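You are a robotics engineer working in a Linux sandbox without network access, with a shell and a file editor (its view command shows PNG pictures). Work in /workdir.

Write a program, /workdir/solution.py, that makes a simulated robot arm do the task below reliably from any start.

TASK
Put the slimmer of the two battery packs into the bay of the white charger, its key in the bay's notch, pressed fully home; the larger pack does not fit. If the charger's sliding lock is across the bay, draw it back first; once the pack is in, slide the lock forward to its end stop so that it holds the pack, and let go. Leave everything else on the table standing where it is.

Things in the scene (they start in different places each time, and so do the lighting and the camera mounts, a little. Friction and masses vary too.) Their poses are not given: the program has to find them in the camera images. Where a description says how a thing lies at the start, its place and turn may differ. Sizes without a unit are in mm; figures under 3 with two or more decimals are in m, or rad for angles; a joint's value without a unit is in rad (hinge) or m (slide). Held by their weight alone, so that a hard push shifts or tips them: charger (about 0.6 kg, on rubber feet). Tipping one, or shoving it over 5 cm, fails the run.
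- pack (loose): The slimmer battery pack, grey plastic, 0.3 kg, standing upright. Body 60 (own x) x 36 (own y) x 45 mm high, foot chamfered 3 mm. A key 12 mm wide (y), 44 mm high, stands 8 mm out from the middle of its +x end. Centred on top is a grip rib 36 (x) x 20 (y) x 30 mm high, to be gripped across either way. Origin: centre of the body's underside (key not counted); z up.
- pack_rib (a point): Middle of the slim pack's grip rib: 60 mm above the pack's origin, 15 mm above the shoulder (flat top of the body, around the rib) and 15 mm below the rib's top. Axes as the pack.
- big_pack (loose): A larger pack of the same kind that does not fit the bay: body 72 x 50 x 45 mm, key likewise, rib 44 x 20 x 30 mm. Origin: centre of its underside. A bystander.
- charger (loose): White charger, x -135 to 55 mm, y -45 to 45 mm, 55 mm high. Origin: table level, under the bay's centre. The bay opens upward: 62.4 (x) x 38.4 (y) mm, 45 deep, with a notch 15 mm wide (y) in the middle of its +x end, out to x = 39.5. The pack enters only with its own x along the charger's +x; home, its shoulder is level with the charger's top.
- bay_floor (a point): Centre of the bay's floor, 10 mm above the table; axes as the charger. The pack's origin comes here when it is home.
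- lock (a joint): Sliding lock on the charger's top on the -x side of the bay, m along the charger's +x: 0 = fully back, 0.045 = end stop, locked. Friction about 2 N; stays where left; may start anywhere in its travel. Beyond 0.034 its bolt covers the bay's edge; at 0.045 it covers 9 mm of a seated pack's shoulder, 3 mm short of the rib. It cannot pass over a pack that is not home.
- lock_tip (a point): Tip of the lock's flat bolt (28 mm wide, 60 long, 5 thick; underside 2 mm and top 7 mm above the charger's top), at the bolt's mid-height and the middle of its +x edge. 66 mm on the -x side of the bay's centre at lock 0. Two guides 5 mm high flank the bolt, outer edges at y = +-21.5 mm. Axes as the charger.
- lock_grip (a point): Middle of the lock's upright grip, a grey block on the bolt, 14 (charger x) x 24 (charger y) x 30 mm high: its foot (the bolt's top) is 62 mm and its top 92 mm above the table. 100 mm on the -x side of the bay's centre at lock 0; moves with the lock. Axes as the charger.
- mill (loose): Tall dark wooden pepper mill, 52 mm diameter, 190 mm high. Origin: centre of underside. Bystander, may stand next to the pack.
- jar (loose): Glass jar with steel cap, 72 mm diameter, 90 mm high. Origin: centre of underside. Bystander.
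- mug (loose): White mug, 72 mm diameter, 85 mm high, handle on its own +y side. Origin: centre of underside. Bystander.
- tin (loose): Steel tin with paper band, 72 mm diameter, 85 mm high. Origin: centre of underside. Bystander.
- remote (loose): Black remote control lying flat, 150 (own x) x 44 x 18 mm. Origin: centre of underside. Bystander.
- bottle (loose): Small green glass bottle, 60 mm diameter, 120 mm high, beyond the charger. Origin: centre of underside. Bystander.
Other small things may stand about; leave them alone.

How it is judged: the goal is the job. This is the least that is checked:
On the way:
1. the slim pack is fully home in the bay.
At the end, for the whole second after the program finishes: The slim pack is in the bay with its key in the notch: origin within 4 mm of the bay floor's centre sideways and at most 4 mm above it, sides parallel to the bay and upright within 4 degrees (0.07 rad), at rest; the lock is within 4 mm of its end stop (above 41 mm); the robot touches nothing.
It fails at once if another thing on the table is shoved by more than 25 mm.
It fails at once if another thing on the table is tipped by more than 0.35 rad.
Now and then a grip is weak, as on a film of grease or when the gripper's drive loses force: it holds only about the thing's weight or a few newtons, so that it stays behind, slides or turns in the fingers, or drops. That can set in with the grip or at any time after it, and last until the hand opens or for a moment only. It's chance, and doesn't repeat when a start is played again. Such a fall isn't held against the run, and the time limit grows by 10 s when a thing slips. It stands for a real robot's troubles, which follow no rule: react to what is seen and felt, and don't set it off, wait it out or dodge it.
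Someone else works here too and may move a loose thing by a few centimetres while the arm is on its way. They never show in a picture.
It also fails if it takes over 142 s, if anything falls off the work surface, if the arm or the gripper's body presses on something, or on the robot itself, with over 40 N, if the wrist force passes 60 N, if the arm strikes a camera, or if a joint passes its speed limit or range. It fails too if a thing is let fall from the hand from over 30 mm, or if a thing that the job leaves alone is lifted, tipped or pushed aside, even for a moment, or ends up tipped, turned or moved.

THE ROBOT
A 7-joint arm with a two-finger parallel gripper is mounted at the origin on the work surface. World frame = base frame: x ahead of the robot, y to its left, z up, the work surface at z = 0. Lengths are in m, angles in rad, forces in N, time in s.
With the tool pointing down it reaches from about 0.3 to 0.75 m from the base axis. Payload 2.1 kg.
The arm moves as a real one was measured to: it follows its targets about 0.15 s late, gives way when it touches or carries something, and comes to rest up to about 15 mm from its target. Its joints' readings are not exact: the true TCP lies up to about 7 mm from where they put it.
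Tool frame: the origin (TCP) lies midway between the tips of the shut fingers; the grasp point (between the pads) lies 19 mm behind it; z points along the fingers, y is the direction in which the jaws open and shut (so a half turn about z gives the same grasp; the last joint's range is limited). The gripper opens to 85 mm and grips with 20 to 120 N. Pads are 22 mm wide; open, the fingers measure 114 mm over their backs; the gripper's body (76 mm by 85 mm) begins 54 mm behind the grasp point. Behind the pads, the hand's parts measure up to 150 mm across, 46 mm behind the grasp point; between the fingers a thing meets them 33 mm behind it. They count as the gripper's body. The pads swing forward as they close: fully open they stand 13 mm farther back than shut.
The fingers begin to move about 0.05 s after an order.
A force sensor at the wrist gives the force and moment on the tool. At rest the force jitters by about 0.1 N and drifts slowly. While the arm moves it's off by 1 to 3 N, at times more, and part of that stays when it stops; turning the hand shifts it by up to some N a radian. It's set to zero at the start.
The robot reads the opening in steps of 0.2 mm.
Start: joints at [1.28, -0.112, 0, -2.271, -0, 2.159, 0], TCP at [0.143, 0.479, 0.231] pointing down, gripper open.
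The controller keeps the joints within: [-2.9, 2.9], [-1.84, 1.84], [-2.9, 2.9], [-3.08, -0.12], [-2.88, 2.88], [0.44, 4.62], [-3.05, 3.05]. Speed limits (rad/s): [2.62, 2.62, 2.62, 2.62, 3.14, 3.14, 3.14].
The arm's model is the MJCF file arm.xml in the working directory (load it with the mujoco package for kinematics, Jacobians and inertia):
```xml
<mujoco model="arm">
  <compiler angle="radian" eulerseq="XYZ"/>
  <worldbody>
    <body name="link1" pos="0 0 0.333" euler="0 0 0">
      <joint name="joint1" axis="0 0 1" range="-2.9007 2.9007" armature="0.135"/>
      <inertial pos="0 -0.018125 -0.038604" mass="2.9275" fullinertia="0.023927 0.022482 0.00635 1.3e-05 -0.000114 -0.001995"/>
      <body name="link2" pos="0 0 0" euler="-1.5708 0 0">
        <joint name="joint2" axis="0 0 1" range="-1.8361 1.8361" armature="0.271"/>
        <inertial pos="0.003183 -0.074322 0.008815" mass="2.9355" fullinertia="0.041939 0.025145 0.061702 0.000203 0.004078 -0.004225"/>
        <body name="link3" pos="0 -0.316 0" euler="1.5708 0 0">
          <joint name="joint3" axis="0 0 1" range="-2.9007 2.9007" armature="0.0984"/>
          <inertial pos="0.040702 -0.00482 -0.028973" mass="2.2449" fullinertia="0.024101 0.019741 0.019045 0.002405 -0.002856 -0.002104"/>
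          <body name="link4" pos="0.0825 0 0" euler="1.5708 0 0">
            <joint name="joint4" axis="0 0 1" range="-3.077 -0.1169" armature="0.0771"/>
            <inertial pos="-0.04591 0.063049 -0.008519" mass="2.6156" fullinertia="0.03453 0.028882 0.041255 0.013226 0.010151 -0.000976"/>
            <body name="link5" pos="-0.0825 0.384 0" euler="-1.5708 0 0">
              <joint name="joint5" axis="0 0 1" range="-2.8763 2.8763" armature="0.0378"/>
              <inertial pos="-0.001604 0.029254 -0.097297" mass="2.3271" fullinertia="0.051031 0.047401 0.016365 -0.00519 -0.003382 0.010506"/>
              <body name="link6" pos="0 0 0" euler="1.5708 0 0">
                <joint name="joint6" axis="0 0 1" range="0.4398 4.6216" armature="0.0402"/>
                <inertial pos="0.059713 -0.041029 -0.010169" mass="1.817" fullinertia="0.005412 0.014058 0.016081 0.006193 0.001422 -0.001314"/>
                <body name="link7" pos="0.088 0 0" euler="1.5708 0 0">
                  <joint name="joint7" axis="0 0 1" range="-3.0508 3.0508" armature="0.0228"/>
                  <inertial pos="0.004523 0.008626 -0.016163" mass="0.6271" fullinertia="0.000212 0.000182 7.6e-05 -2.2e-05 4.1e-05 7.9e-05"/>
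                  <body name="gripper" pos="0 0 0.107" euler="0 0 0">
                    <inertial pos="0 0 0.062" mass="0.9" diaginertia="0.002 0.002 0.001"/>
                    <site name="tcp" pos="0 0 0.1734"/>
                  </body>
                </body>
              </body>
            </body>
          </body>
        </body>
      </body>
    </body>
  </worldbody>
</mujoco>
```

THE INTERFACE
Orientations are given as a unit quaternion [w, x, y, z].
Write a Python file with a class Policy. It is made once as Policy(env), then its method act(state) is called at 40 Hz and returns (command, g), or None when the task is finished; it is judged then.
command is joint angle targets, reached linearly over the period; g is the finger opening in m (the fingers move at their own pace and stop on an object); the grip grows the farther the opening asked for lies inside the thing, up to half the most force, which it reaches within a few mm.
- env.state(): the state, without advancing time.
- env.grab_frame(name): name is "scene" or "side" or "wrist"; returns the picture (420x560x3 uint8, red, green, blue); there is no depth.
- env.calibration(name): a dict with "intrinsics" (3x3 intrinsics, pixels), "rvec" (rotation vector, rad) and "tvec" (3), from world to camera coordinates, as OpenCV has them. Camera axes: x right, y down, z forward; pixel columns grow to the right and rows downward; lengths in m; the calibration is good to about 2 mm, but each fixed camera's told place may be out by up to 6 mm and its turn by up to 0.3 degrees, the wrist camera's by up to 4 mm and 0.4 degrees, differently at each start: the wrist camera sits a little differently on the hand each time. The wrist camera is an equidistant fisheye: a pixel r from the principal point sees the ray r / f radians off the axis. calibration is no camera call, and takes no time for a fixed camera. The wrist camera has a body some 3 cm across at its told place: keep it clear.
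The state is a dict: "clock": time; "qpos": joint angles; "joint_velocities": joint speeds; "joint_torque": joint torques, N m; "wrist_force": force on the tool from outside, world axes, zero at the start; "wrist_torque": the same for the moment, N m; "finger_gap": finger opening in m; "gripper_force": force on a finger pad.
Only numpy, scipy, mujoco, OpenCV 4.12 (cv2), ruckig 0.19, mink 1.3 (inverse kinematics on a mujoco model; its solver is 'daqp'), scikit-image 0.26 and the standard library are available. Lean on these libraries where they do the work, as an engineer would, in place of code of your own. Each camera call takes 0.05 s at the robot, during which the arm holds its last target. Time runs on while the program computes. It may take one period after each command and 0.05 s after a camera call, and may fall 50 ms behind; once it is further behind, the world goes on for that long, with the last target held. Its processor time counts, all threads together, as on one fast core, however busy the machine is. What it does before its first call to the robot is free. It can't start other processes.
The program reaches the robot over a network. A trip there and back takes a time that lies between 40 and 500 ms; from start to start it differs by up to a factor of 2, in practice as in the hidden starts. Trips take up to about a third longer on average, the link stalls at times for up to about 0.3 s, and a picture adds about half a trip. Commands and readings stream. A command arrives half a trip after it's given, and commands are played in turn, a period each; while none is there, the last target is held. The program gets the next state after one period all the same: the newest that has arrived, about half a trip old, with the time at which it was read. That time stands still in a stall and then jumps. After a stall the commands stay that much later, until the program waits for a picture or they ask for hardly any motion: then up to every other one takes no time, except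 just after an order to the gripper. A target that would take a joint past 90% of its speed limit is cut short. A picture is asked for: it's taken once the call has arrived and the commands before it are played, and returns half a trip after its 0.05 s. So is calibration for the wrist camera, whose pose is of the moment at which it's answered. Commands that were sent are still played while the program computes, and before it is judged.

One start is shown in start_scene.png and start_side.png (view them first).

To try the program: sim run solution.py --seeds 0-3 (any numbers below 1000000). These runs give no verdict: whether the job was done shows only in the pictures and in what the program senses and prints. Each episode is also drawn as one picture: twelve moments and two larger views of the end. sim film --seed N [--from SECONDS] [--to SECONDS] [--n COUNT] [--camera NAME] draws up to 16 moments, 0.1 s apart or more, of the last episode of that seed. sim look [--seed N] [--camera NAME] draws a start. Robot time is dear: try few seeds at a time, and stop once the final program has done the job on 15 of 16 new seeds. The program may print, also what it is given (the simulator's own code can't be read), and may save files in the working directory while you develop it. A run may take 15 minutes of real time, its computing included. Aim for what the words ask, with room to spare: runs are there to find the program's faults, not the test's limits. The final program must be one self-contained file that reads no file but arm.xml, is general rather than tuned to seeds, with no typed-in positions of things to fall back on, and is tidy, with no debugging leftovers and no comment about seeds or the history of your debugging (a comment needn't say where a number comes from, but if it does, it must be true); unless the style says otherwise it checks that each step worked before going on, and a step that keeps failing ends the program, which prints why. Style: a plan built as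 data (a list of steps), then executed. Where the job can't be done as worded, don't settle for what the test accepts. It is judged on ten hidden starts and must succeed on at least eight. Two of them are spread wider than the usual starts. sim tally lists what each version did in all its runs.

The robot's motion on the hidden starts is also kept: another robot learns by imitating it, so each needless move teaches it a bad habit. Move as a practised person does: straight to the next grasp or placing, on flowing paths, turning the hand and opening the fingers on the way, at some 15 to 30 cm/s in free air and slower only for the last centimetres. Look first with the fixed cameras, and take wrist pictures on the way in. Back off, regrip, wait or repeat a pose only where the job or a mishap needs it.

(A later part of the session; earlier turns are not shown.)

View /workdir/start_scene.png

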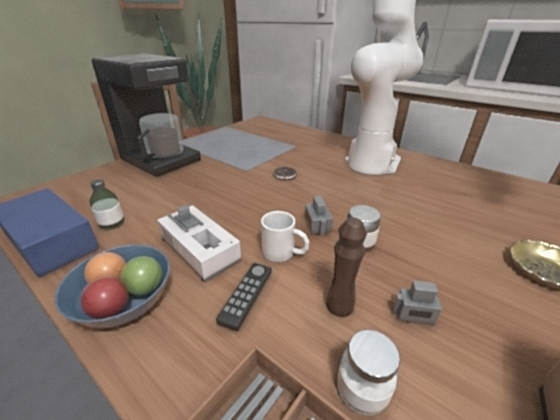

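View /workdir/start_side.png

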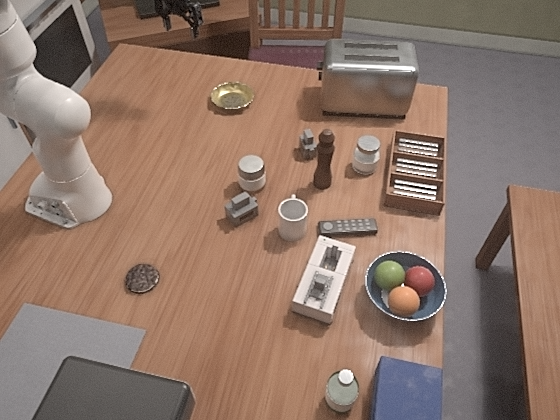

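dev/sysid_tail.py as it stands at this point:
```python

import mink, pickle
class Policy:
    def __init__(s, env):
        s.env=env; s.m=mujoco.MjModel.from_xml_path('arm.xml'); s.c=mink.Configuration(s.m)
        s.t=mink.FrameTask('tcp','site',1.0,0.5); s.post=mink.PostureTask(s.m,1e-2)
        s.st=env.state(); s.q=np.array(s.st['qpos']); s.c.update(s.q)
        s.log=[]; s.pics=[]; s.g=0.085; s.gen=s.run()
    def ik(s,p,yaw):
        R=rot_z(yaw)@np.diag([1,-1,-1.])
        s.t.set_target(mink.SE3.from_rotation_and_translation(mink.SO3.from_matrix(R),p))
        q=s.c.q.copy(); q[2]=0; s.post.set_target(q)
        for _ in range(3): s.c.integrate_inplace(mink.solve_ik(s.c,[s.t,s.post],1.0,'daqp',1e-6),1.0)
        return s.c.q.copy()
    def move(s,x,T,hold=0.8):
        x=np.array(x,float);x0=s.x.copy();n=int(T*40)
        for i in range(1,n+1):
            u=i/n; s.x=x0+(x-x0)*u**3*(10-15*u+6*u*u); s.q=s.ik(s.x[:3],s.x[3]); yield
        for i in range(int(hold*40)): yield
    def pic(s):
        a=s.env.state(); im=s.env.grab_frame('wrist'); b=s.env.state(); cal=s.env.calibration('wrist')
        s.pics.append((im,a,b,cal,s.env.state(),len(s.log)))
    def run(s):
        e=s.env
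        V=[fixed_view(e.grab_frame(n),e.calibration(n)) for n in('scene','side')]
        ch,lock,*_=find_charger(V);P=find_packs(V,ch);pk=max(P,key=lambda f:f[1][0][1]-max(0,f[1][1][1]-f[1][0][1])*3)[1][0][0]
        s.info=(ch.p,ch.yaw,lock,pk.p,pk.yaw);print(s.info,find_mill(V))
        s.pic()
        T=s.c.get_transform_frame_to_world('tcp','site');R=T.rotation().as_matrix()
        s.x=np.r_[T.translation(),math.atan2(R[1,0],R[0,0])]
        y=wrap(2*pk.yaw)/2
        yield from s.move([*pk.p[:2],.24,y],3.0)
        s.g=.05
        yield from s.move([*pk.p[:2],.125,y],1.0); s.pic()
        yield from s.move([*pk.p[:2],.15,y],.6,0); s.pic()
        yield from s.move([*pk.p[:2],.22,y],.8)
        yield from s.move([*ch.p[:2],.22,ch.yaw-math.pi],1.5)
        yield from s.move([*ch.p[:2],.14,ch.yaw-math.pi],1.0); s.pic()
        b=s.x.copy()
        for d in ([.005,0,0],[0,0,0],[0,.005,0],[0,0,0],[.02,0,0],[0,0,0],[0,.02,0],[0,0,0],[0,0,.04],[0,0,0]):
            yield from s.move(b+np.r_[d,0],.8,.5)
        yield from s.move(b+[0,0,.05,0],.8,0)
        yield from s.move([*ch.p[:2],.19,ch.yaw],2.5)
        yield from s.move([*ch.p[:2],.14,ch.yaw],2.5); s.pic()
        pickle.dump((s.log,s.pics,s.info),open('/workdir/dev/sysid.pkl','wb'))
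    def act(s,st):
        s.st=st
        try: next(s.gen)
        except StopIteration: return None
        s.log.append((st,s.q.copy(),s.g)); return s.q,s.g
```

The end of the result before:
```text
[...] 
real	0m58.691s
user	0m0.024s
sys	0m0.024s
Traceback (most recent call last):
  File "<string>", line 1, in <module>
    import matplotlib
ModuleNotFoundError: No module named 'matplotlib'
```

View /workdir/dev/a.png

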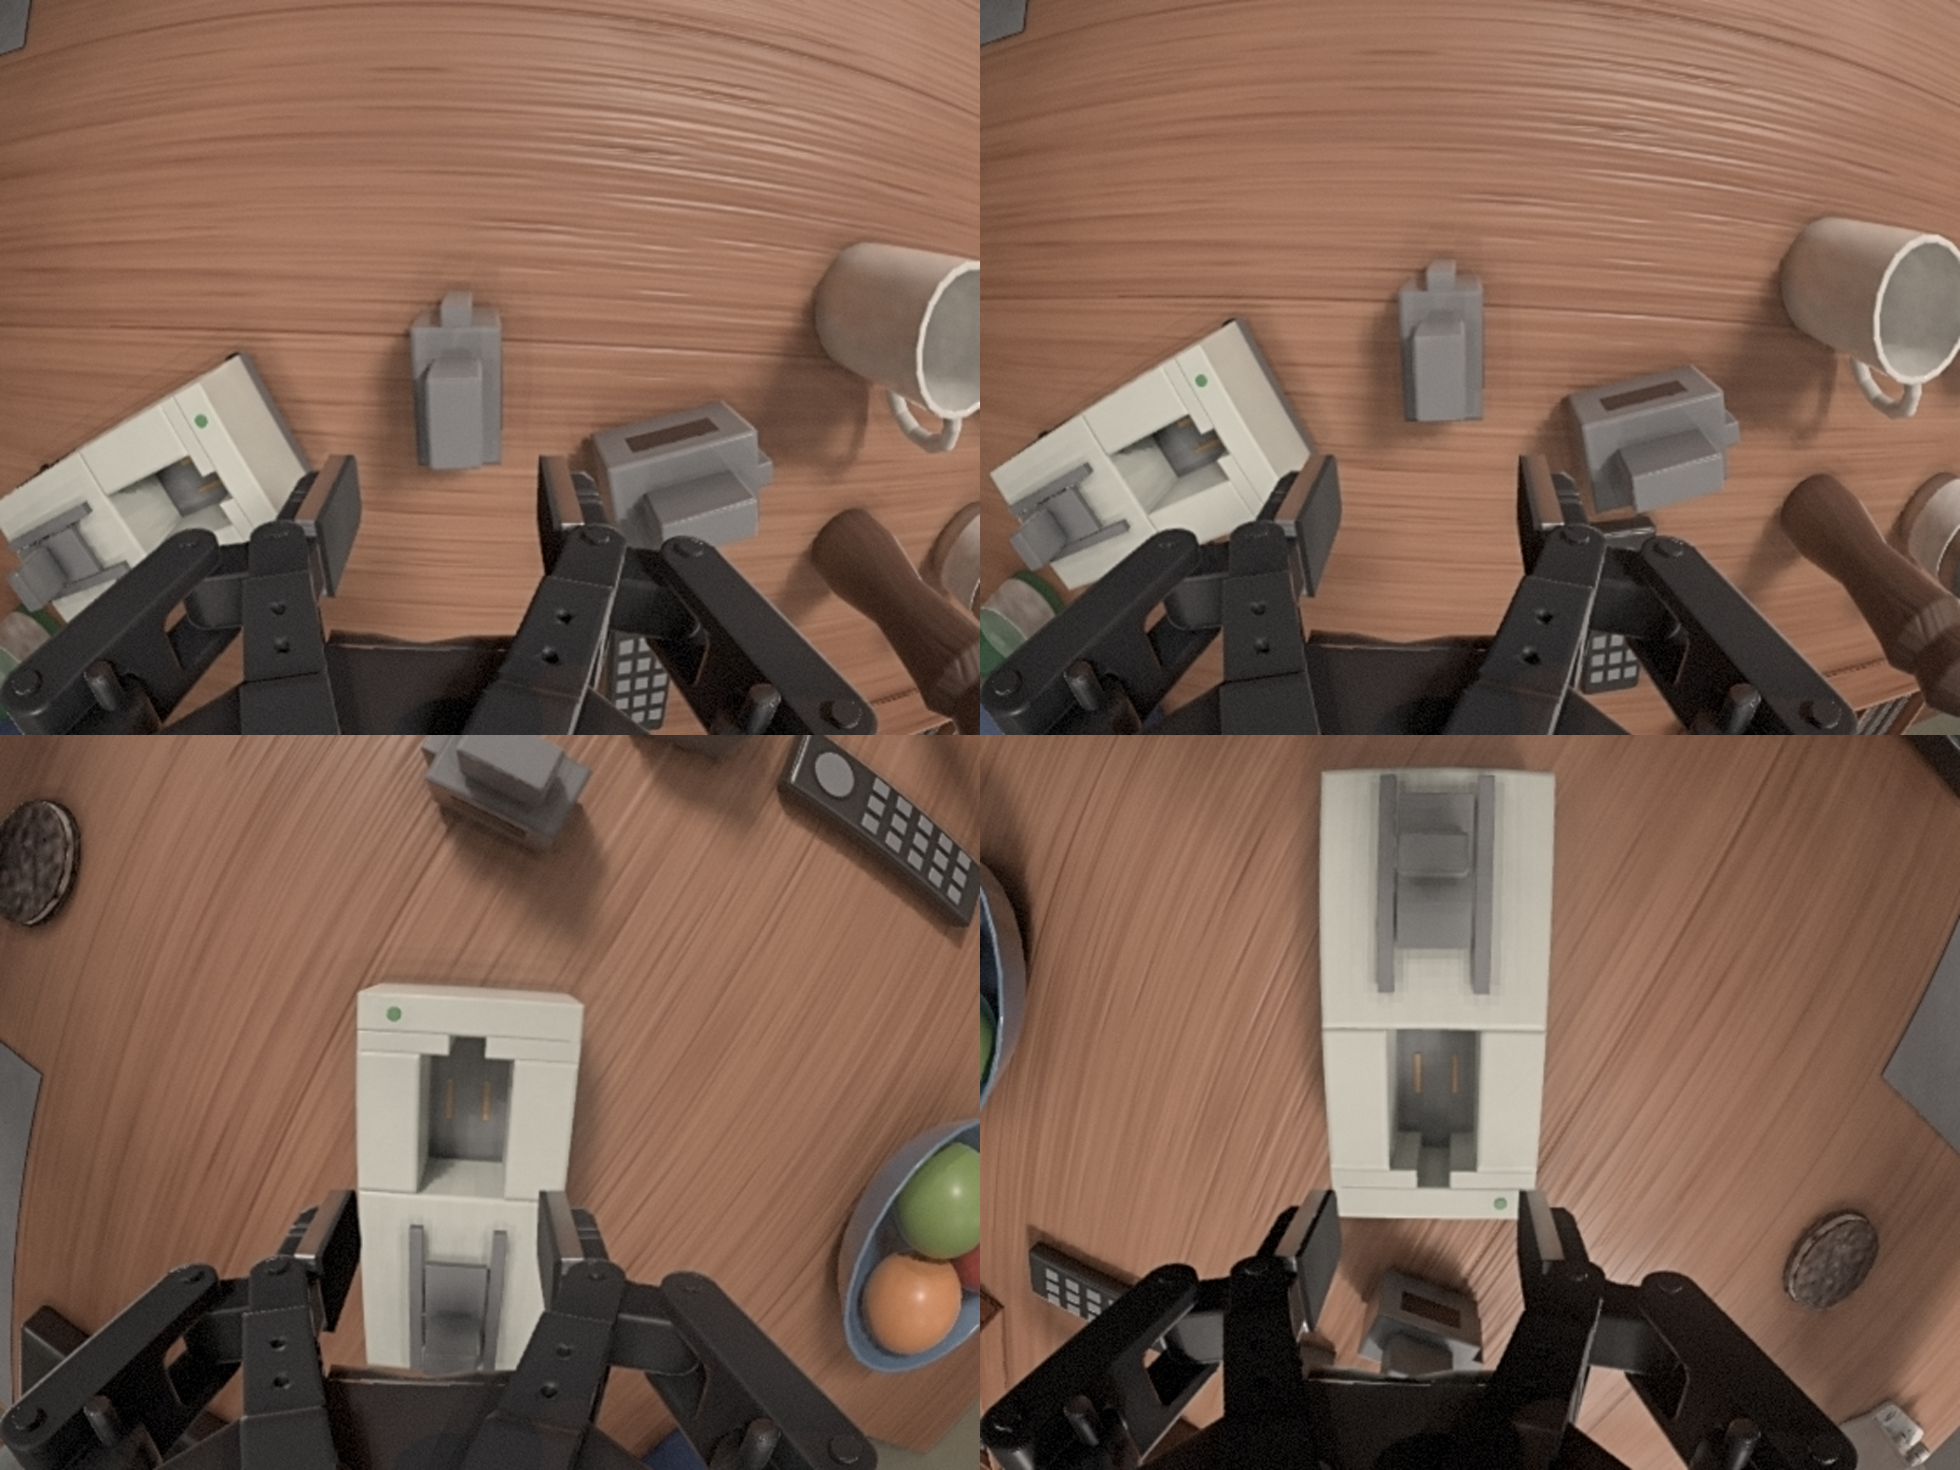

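```bash
cd /workdir; cat > dev/plot.py <<'E'
import cv2,numpy as np
def plot(panels,fn,W=1800,H=200):
    out=[]
    cols=[(0,0,220),(0,150,0),(220,0,0),(0,140,200),(160,0,160),(150,150,0),(0,0,0)]
    for name,t,Y in panels:
        Y=np.asarray(Y,float).reshape(len(t),-1);im=np.full((H,W,3),255,np.uint8);lo,hi=np.nanmin(Y),np.nanmax(Y)+1e-9
        X=lambda a:60+(a-t[0])/(t[-1]-t[0])*(W-70);f=lambda y:H-10-(y-lo)/(hi-lo)*(H-25)
        for s in range(int(t[0])+1,int(t[-1])+1): cv2.line(im,(int(X(s)),0),(int(X(s)),H),(230,)*3);cv2.putText(im,str(s),(int(X(s)),H-1),0,.35,(0,0,0))
        for y in list(np.linspace(lo,hi,5))+[0]:
            if lo<=y<=hi: cv2.line(im,(60,int(f(y))),(W,int(f(y))),(225,)*3 if y else (150,)*3);cv2.putText(im,f'{y:.3g}',(0,int(f(y))+4),0,.4,(0,0,0))
        for j in range(Y.shape[1]): cv2.polylines(im,[np.int32(np.c_[X(np.asarray(t)),f(np.nan_to_num(Y[:,j]))])],False,cols[j%7],1,cv2.LINE_AA)
        cv2.putText(im,name,(70,12),0,.5,(0,0,0));out.append(im)
    cv2.imwrite(fn,np.vstack(out))
E
cat > dev/an.py <<'E'
import sys;sys.path.insert(0,'dev')
import pickle,numpy as np,mujoco
from plot import plot
np.set_printoptions(precision=3,suppress=True,linewidth=160)
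L,P,I=pickle.load(open('dev/sysid.pkl','rb'));L=L[1:]
m=mujoco.MjModel.from_xml_path('arm.xml');d=mujoco.MjData(m)
t=np.array([l[0]['clock'] for l in L]);q=np.array([l[0]['qpos'] for l in L]);v=np.array([l[0]['joint_velocities'] for l in L]);tau=np.array([l[0]['joint_torque'] for l in L]);c=np.array([l[1] for l in L]);F=np.array([l[0]['wrist_force'] for l in L])
def fk(a):
    d.qpos[:]=a;d.qvel[:]=0;mujoco.mj_forward(m,d);return d.site_xpos[0].copy(),d.qfrc_bias.copy()
p,g=map(np.array,zip(*map(fk,q)));pc=np.array([fk(a)[0] for a in c])
D=19
cs=np.vstack([c[:1]]*D+[c[:-D]]);ps=np.vstack([pc[:1]]*D+[pc[:-D]])
plot([('cmd-q mrad',t,np.clip((cs-q)*1e3,-40,40)),('tcp err mm',t,np.clip((p-ps)*1e3,-20,20)),('tau-g',t,tau-g),('v',t,np.clip(v,-.1,.1)),('F',t,F),('p',t,p),('gap',t,[[l[0]['finger_gap'],l[2]] for l in L])],'dev/a.png',H=220)
E
python dev/an.py
```

View /workdir/dev/a.png

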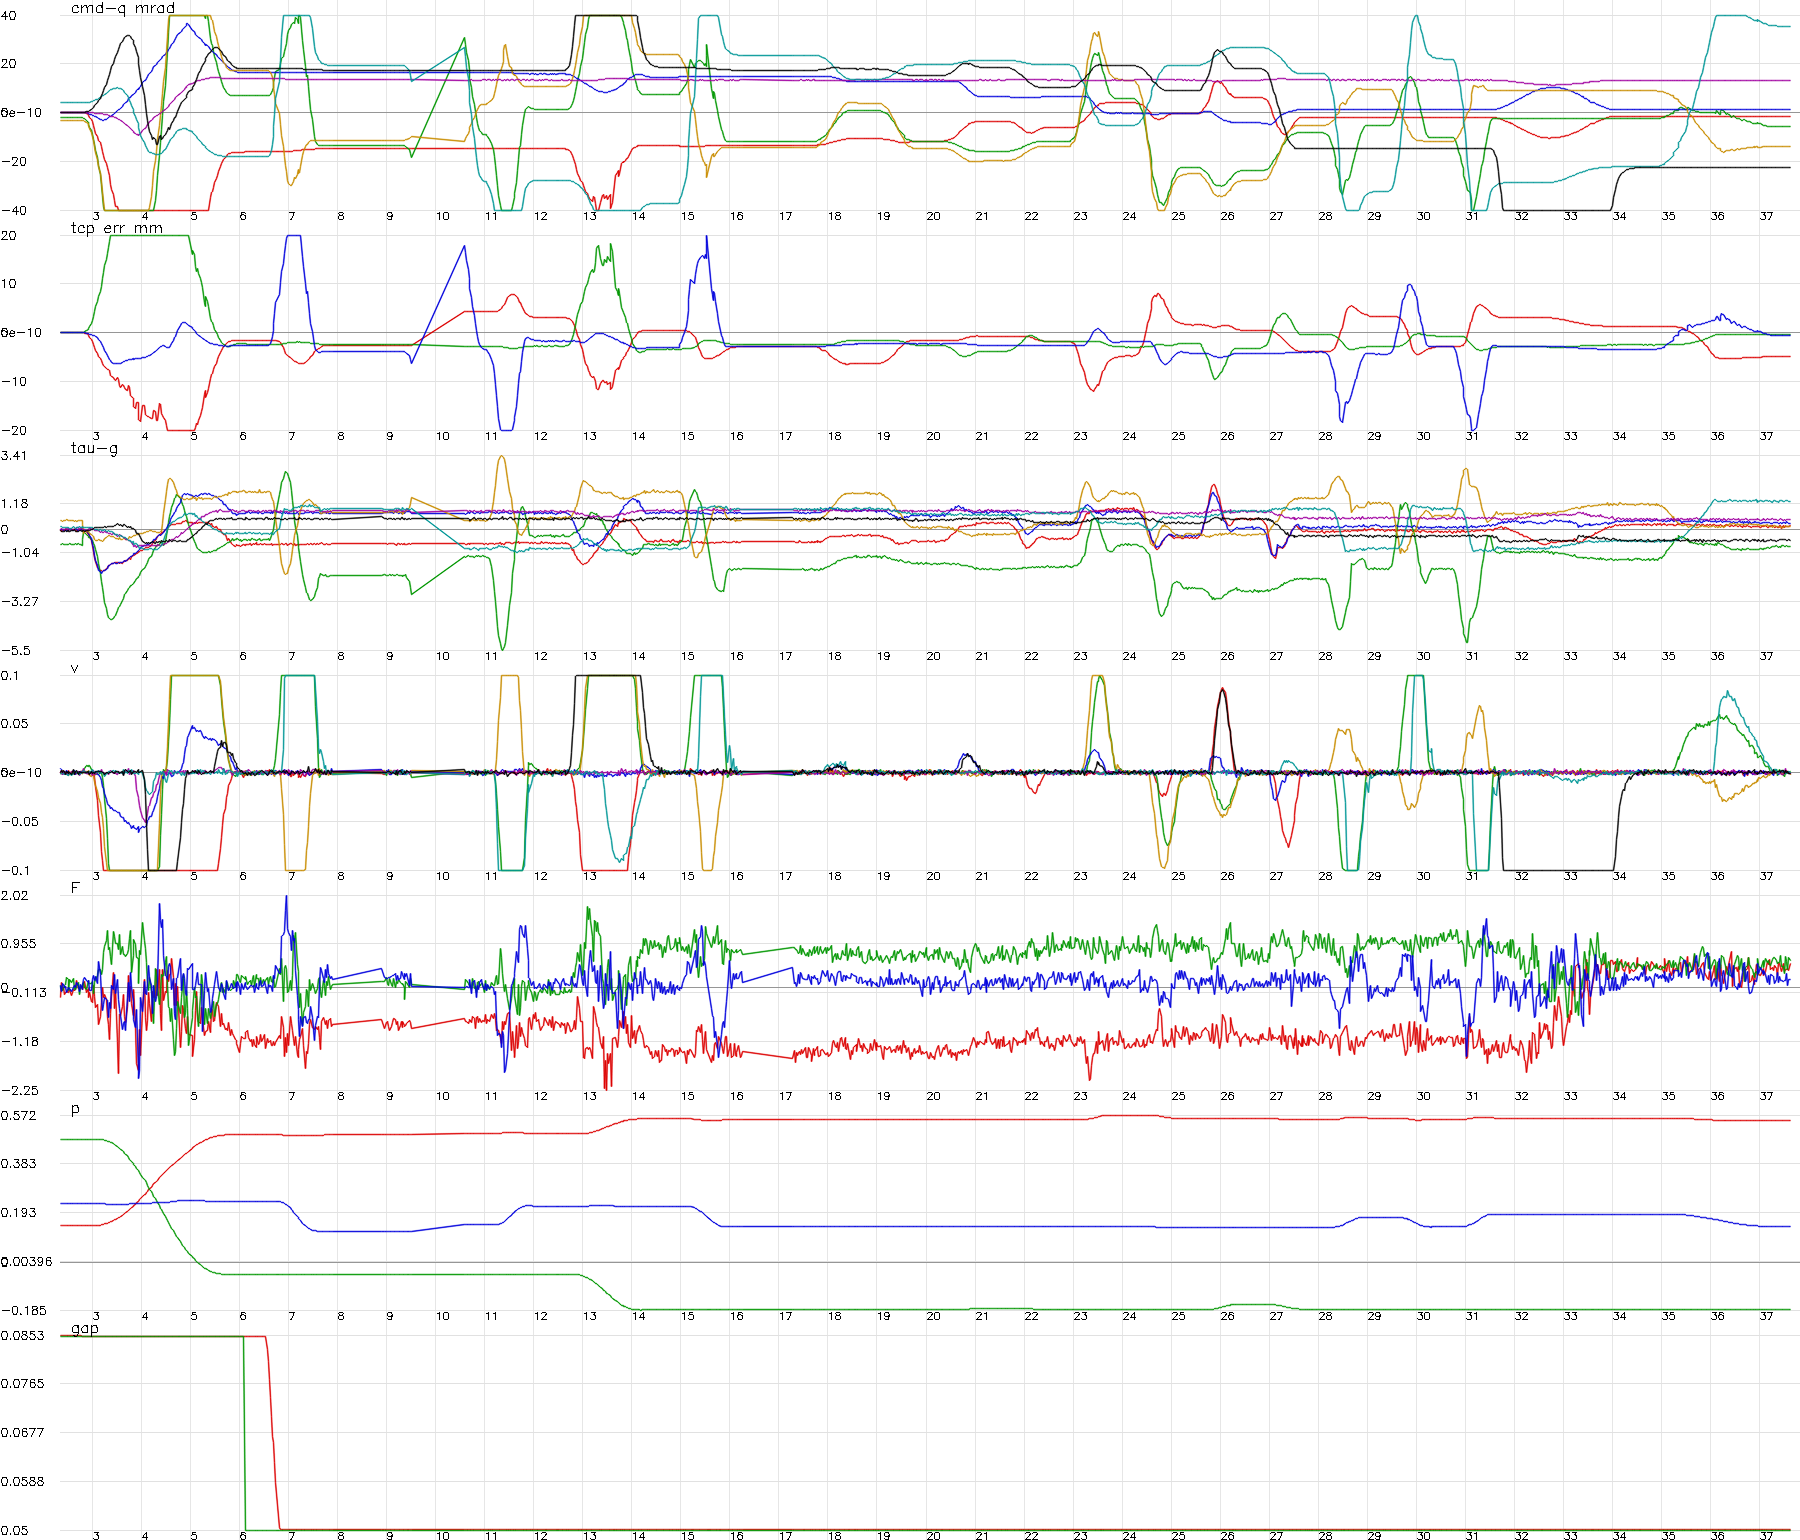

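```bash
cd /workdir; cat > dev/an2.py <<'E'
exec(open('dev/an.py').read().split('D=19')[0])
from scipy.optimize import least_squares
from scipy.ndimage import gaussian_filter1d as G
Js=[];Ms=[];cor=[]
for a,b in zip(q,v):
    d.qpos[:]=a;d.qvel[:]=b;mujoco.mj_forward(m,d);J=np.zeros((6,7));mujoco.mj_jacSite(m,d,J[:3],J[3:],0);Js.append(J)
    M=np.zeros((7,7));mujoco.mj_fullM(m,d,M) if False else None
    cor.append(d.qfrc_bias.copy())
    for j in range(7): mujoco.mj_mulM(m,d,M[j],np.eye(7)[j])
    Ms.append(M)
Js=np.array(Js);Ms=np.array(Ms);cor=np.array(cor)
# time of each command: piecewise linear index clock
idx=np.arange(len(t));seg=np.r_[0,np.cumsum(np.diff(t)>.3)];tc=np.zeros(len(t))
for s in set(seg): k=seg==s;tc[k]=idx[k]*.025+np.median(t[k]-idx[k]*.025)
def model(x,full=False):
    Kq,Kx,Dq,Dx,off,dl,mass=x[:7],np.repeat(x[7:9],3),x[9:16],np.repeat(x[16:18],3),x[18],x[19],x[20]
    ci=np.array([np.interp(t-dl,tc,c[:,j]) for j in range(7)]).T
    J=Js.copy();z=np.array([0,0,off]);J[:,:3]+=np.cross(Js[:,3:].transpose(0,2,1),z).transpose(0,2,1)
    e=ci-q
    w=Kx*np.einsum('nij,nj->ni',J,e)-Dx*np.einsum('nij,nj->ni',J,v)
    u=Kq*e-Dq*v+np.einsum('nij,ni->nj',J,w)
    if full: return u
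    return (u+cor+mass*Js[:,2]-tau).ravel()
x0=np.r_[40,30,50,25,35,25,10,400,15,4,6,5,5,3,2,1,37,2,.17,.45,0]
r=least_squares(model,x0,loss='soft_l1',f_scale=.05,x_scale=np.abs(x0)+.1);print(r.x,np.median(np.abs(r.fun.reshape(-1,7)),0))
u=model(r.x,True)
tu,iu=np.unique(t,return_index=True);tt=np.arange(t[0],t[-1],.025);vv=np.array([np.interp(tt,tu,v[iu,j]) for j in range(7)]).T
aa=np.gradient(G(vv,1,axis=0),.025,axis=0);acc=np.array([np.interp(t,tt,aa[:,j]) for j in range(7)]).T
fr=tau-cor-np.einsum('nij,nj->ni',Ms,acc)
fu=u-np.einsum('nij,nj->ni',Ms,acc)
for j in range(7):
  for f in (fr,fu):
    print(j,[ (round(float(np.median(f[k,j])),2),int(k.sum())) if k.sum()>3 else None for lo,hi in [(-3,-.3),(-.3,-.05),(-.05,-.008),(.008,.05),(.05,.3),(.3,3)] for k in [(v[:,j]>lo)&(v[:,j]<hi)]])
plot([('res',t,np.clip(r.fun.reshape(-1,7),-1,1))]+[(f'j{j+1}',t,np.c_[np.clip(fu[:,j],-2.5,2.5),np.clip(v[:,j]*30,-1,1)]) for j in range(7)],'dev/a.png')
E
python dev/an2.py
```

View /workdir/dev/a.png

```text
[ 39.584  28.908  51.752  24.187  35.668  25.543   8.666 744.412  14.623   5.413   6.551   2.962   5.049   4.55    1.929   0.734  38.281   2.164   0.175
   0.499  -0.056] [0.058 0.05  0.055 0.047 0.025 0.025 0.046]
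0 [(-0.42, 70), (-0.52, 84), (-0.58, 53), (1.09, 8), (1.02, 11), None]
0 [(-0.38, 70), (-0.74, 84), (-0.55, 53), (0.87, 8), (0.65, 11), None]
1 [(-2.24, 30), (-2.74, 87), (-2.91, 51), (-0.65, 89), (-0.33, 151), (-0.14, 48)]
1 [(-2.33, 30), (-2.65, 87), (-2.88, 51), (-0.71, 89), (-0.44, 151), (-0.12, 48)]
2 [None, (-0.58, 18), (-0.64, 42), (0.89, 83), None, None]
2 [None, (-0.54, 18), (-0.77, 42), (0.83, 83), None, None]
3 [(-0.15, 24), (-0.15, 74), (-0.11, 119), (1.67, 64), (1.67, 93), (1.67, 40)]
3 [(-0.6, 24), (-0.04, 74), (0.01, 119), (1.63, 64), (1.69, 93), (1.67, 40)]
4 [None, None, (-0.73, 17), None, None, None]
4 [None, None, (-0.77, 17), None, None, None]
5 [(-0.91, 11), (-0.88, 61), (-0.87, 55), (0.98, 60), (1.0, 57), (0.98, 25)]
5 [(-0.92, 11), (-0.88, 61), (-0.86, 55), (0.95, 60), (1.02, 57), (0.99, 25)]
6 [(-0.45, 82), (-0.53, 42), (-0.51, 14), (0.49, 49), (0.49, 27), (0.45, 41)]
6 [(-0.41, 82), (-0.55, 42), (-0.4, 14), (0.52, 49), (0.52, 27), (0.44, 41)]
```

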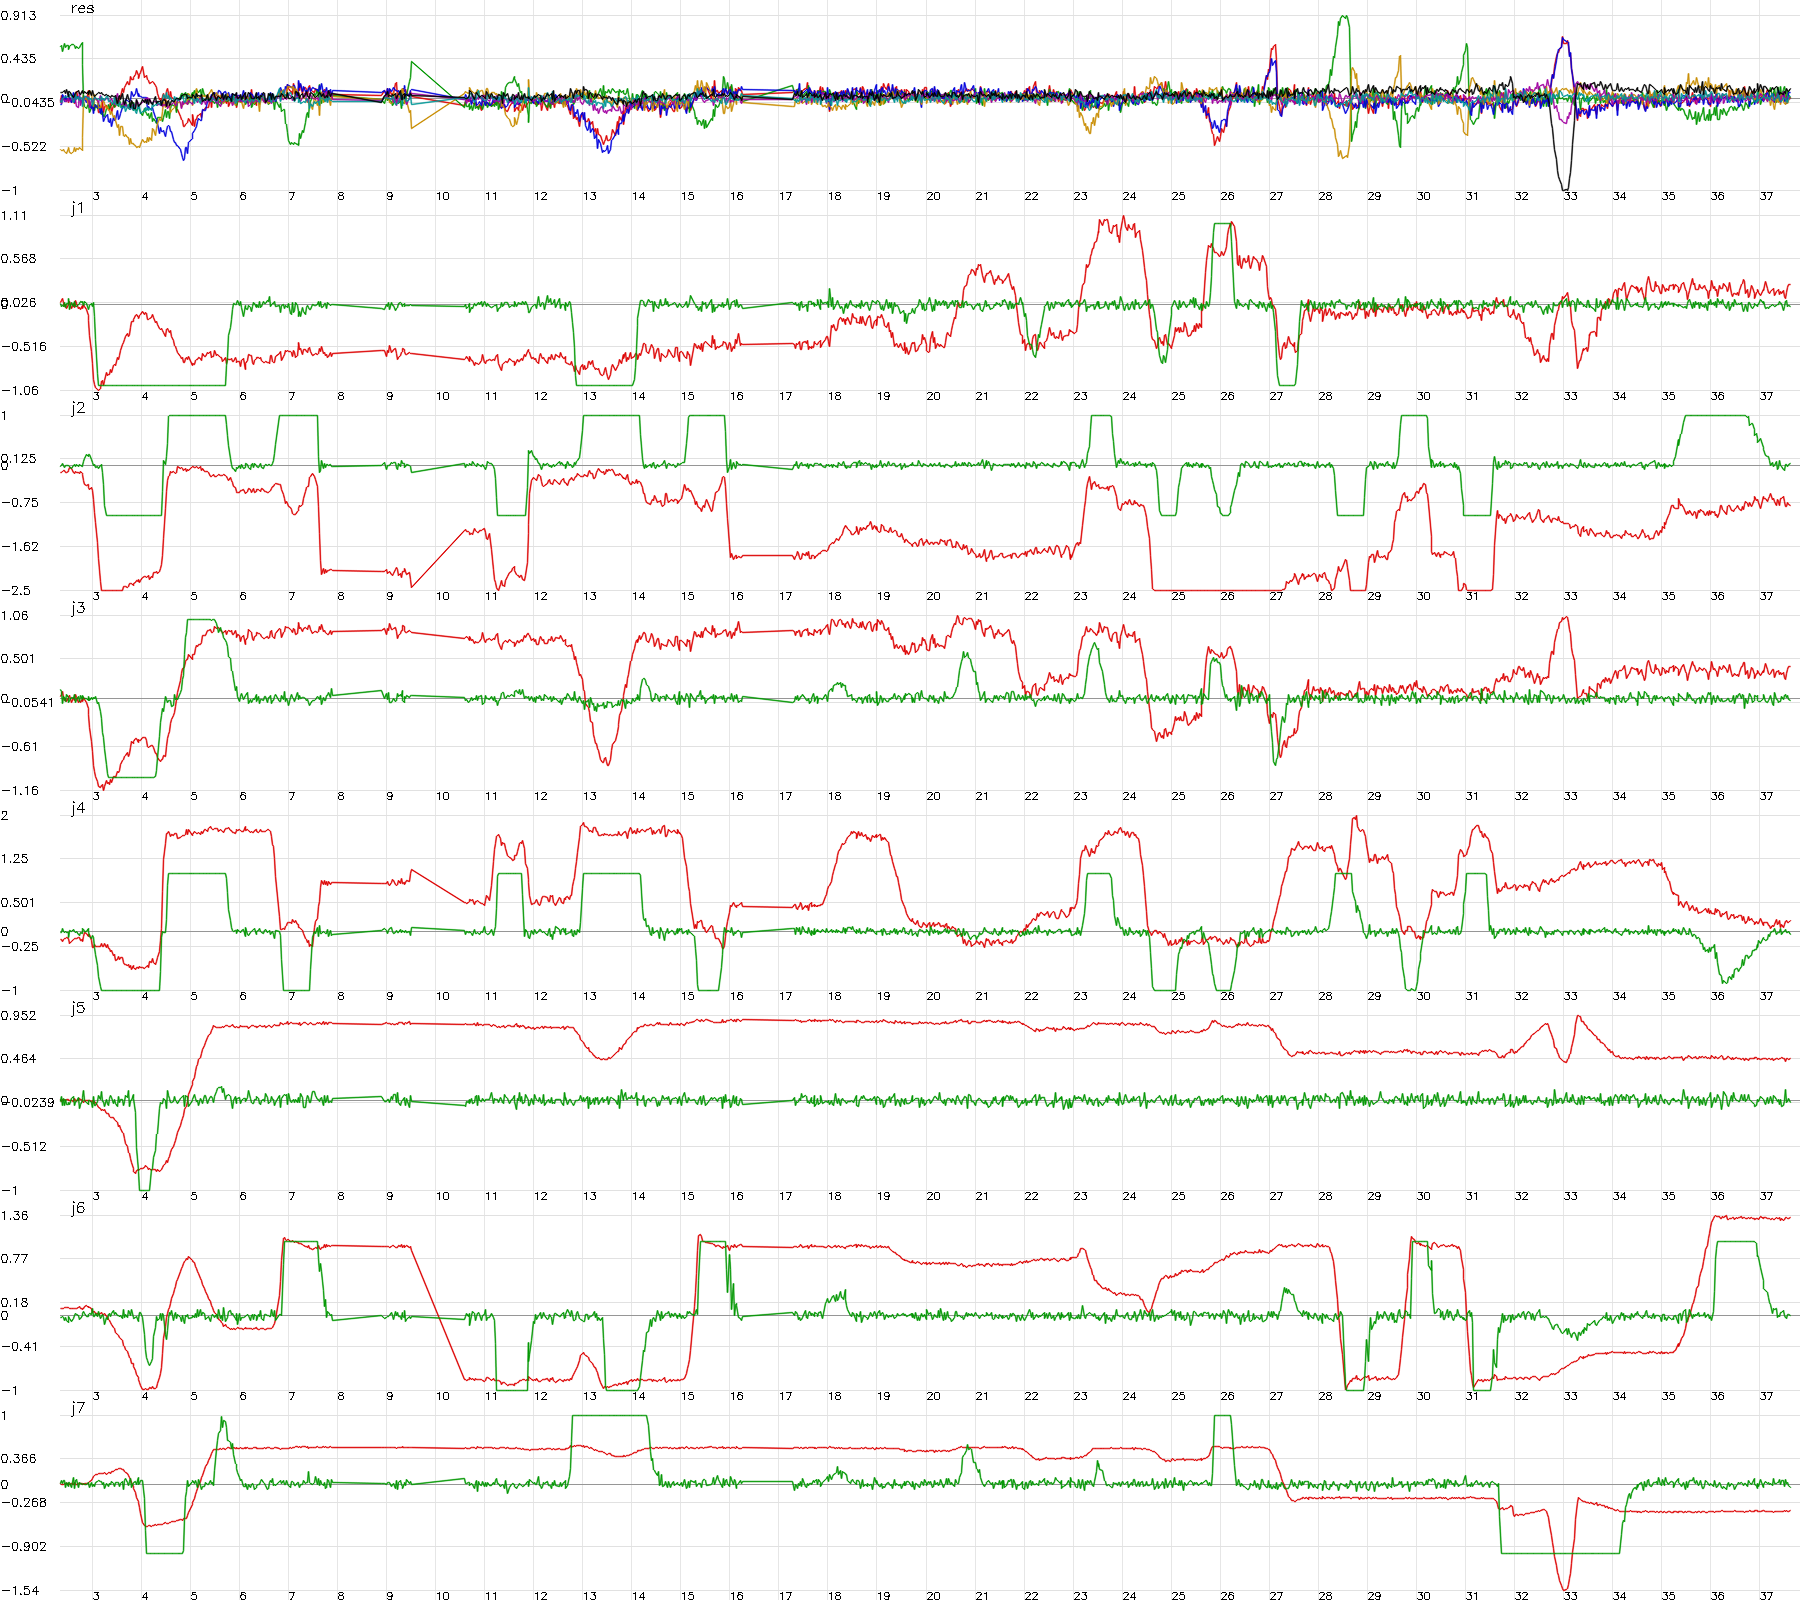

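```bash
cd /workdir; cat > dev/an3.py <<'E'
exec(open('dev/an2.py').read().split('for j in range(7):\n  for f')[0])
Rs=[]
for a in q: fk(a);Rs.append(d.site_xmat[0].reshape(3,3).copy())
Rs=np.array(Rs)
A=[];b=[];T=[];JJ=[]
for i in range(len(t)):
  for j in range(7):
    if abs(v[i,j])>.015:
      s=np.sign(v[i,j]);e=np.eye(7)[j]
      Y=[Js[i,2,j]]+[Js[i,3:,j]@np.cross(Rs[i][:,k],[0,0,1]) for k in (0,1)]
      A.append(np.r_[e*s,e,Y,e*v[i,j],e*acc[i,j]]);b.append(fr[i,j]);T.append(t[i]);JJ.append(j)
A=np.array(A);b=np.array(b);JJ=np.array(JJ)
for n in (17,31):
  x=np.linalg.solve(A[:,:n].T@A[:,:n]+.05*np.eye(n),A[:,:n].T@b);res=b-A[:,:n]@x
  print(x[:7],x[7:14],x[14:17],x[17:24],x[24:],[res[JJ==j].std().round(3) for j in range(7)],sep='\n')
import cv2
cv2.imwrite('dev/a.png',np.vstack([cv2.resize((255*(P[k][0][240:370,130:410,::-1]/255)**.6).astype(np.uint8),None,fx=6,fy=6,interpolation=cv2.INTER_CUBIC) for k in (1,0)]))
E
python dev/an3.py
```

View /workdir/dev/a.png

```text
[ 39.584  28.908  51.752  24.187  35.668  25.543   8.666 744.412  14.623   5.413   6.551   2.962   5.049   4.55    1.929   0.734  38.281   2.164   0.175
   0.499  -0.056] [0.058 0.05  0.055 0.047 0.025 0.025 0.046]
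[0.782 1.155 0.761 0.88  0.348 0.949 0.48 ]
[ 0.267  0.002  0.108 -0.409 -0.348 -0.057 -0.001]
[ 3.009 -0.168  0.045]
[]
[]
[np.float64(0.123), np.float64(0.141), np.float64(0.095), np.float64(0.078), np.float64(0.02), np.float64(0.037), np.float64(0.049)]
[0.834 1.228 0.76  0.892 0.348 0.933 0.503]
[ 0.232 -0.04   0.106 -0.369 -0.348 -0.041 -0.012]
[ 2.964 -0.191  0.046]
[-0.263 -0.442 -0.058 -0.064 -0.007  0.065 -0.036]
[ 0.028  0.01   0.628  0.022 -0.04   0.008  0.007]
[np.float64(0.093), np.float64(0.131), np.float64(0.072), np.float64(0.077), np.float64(0.018), np.float64(0.032), np.float64(0.041)]
```

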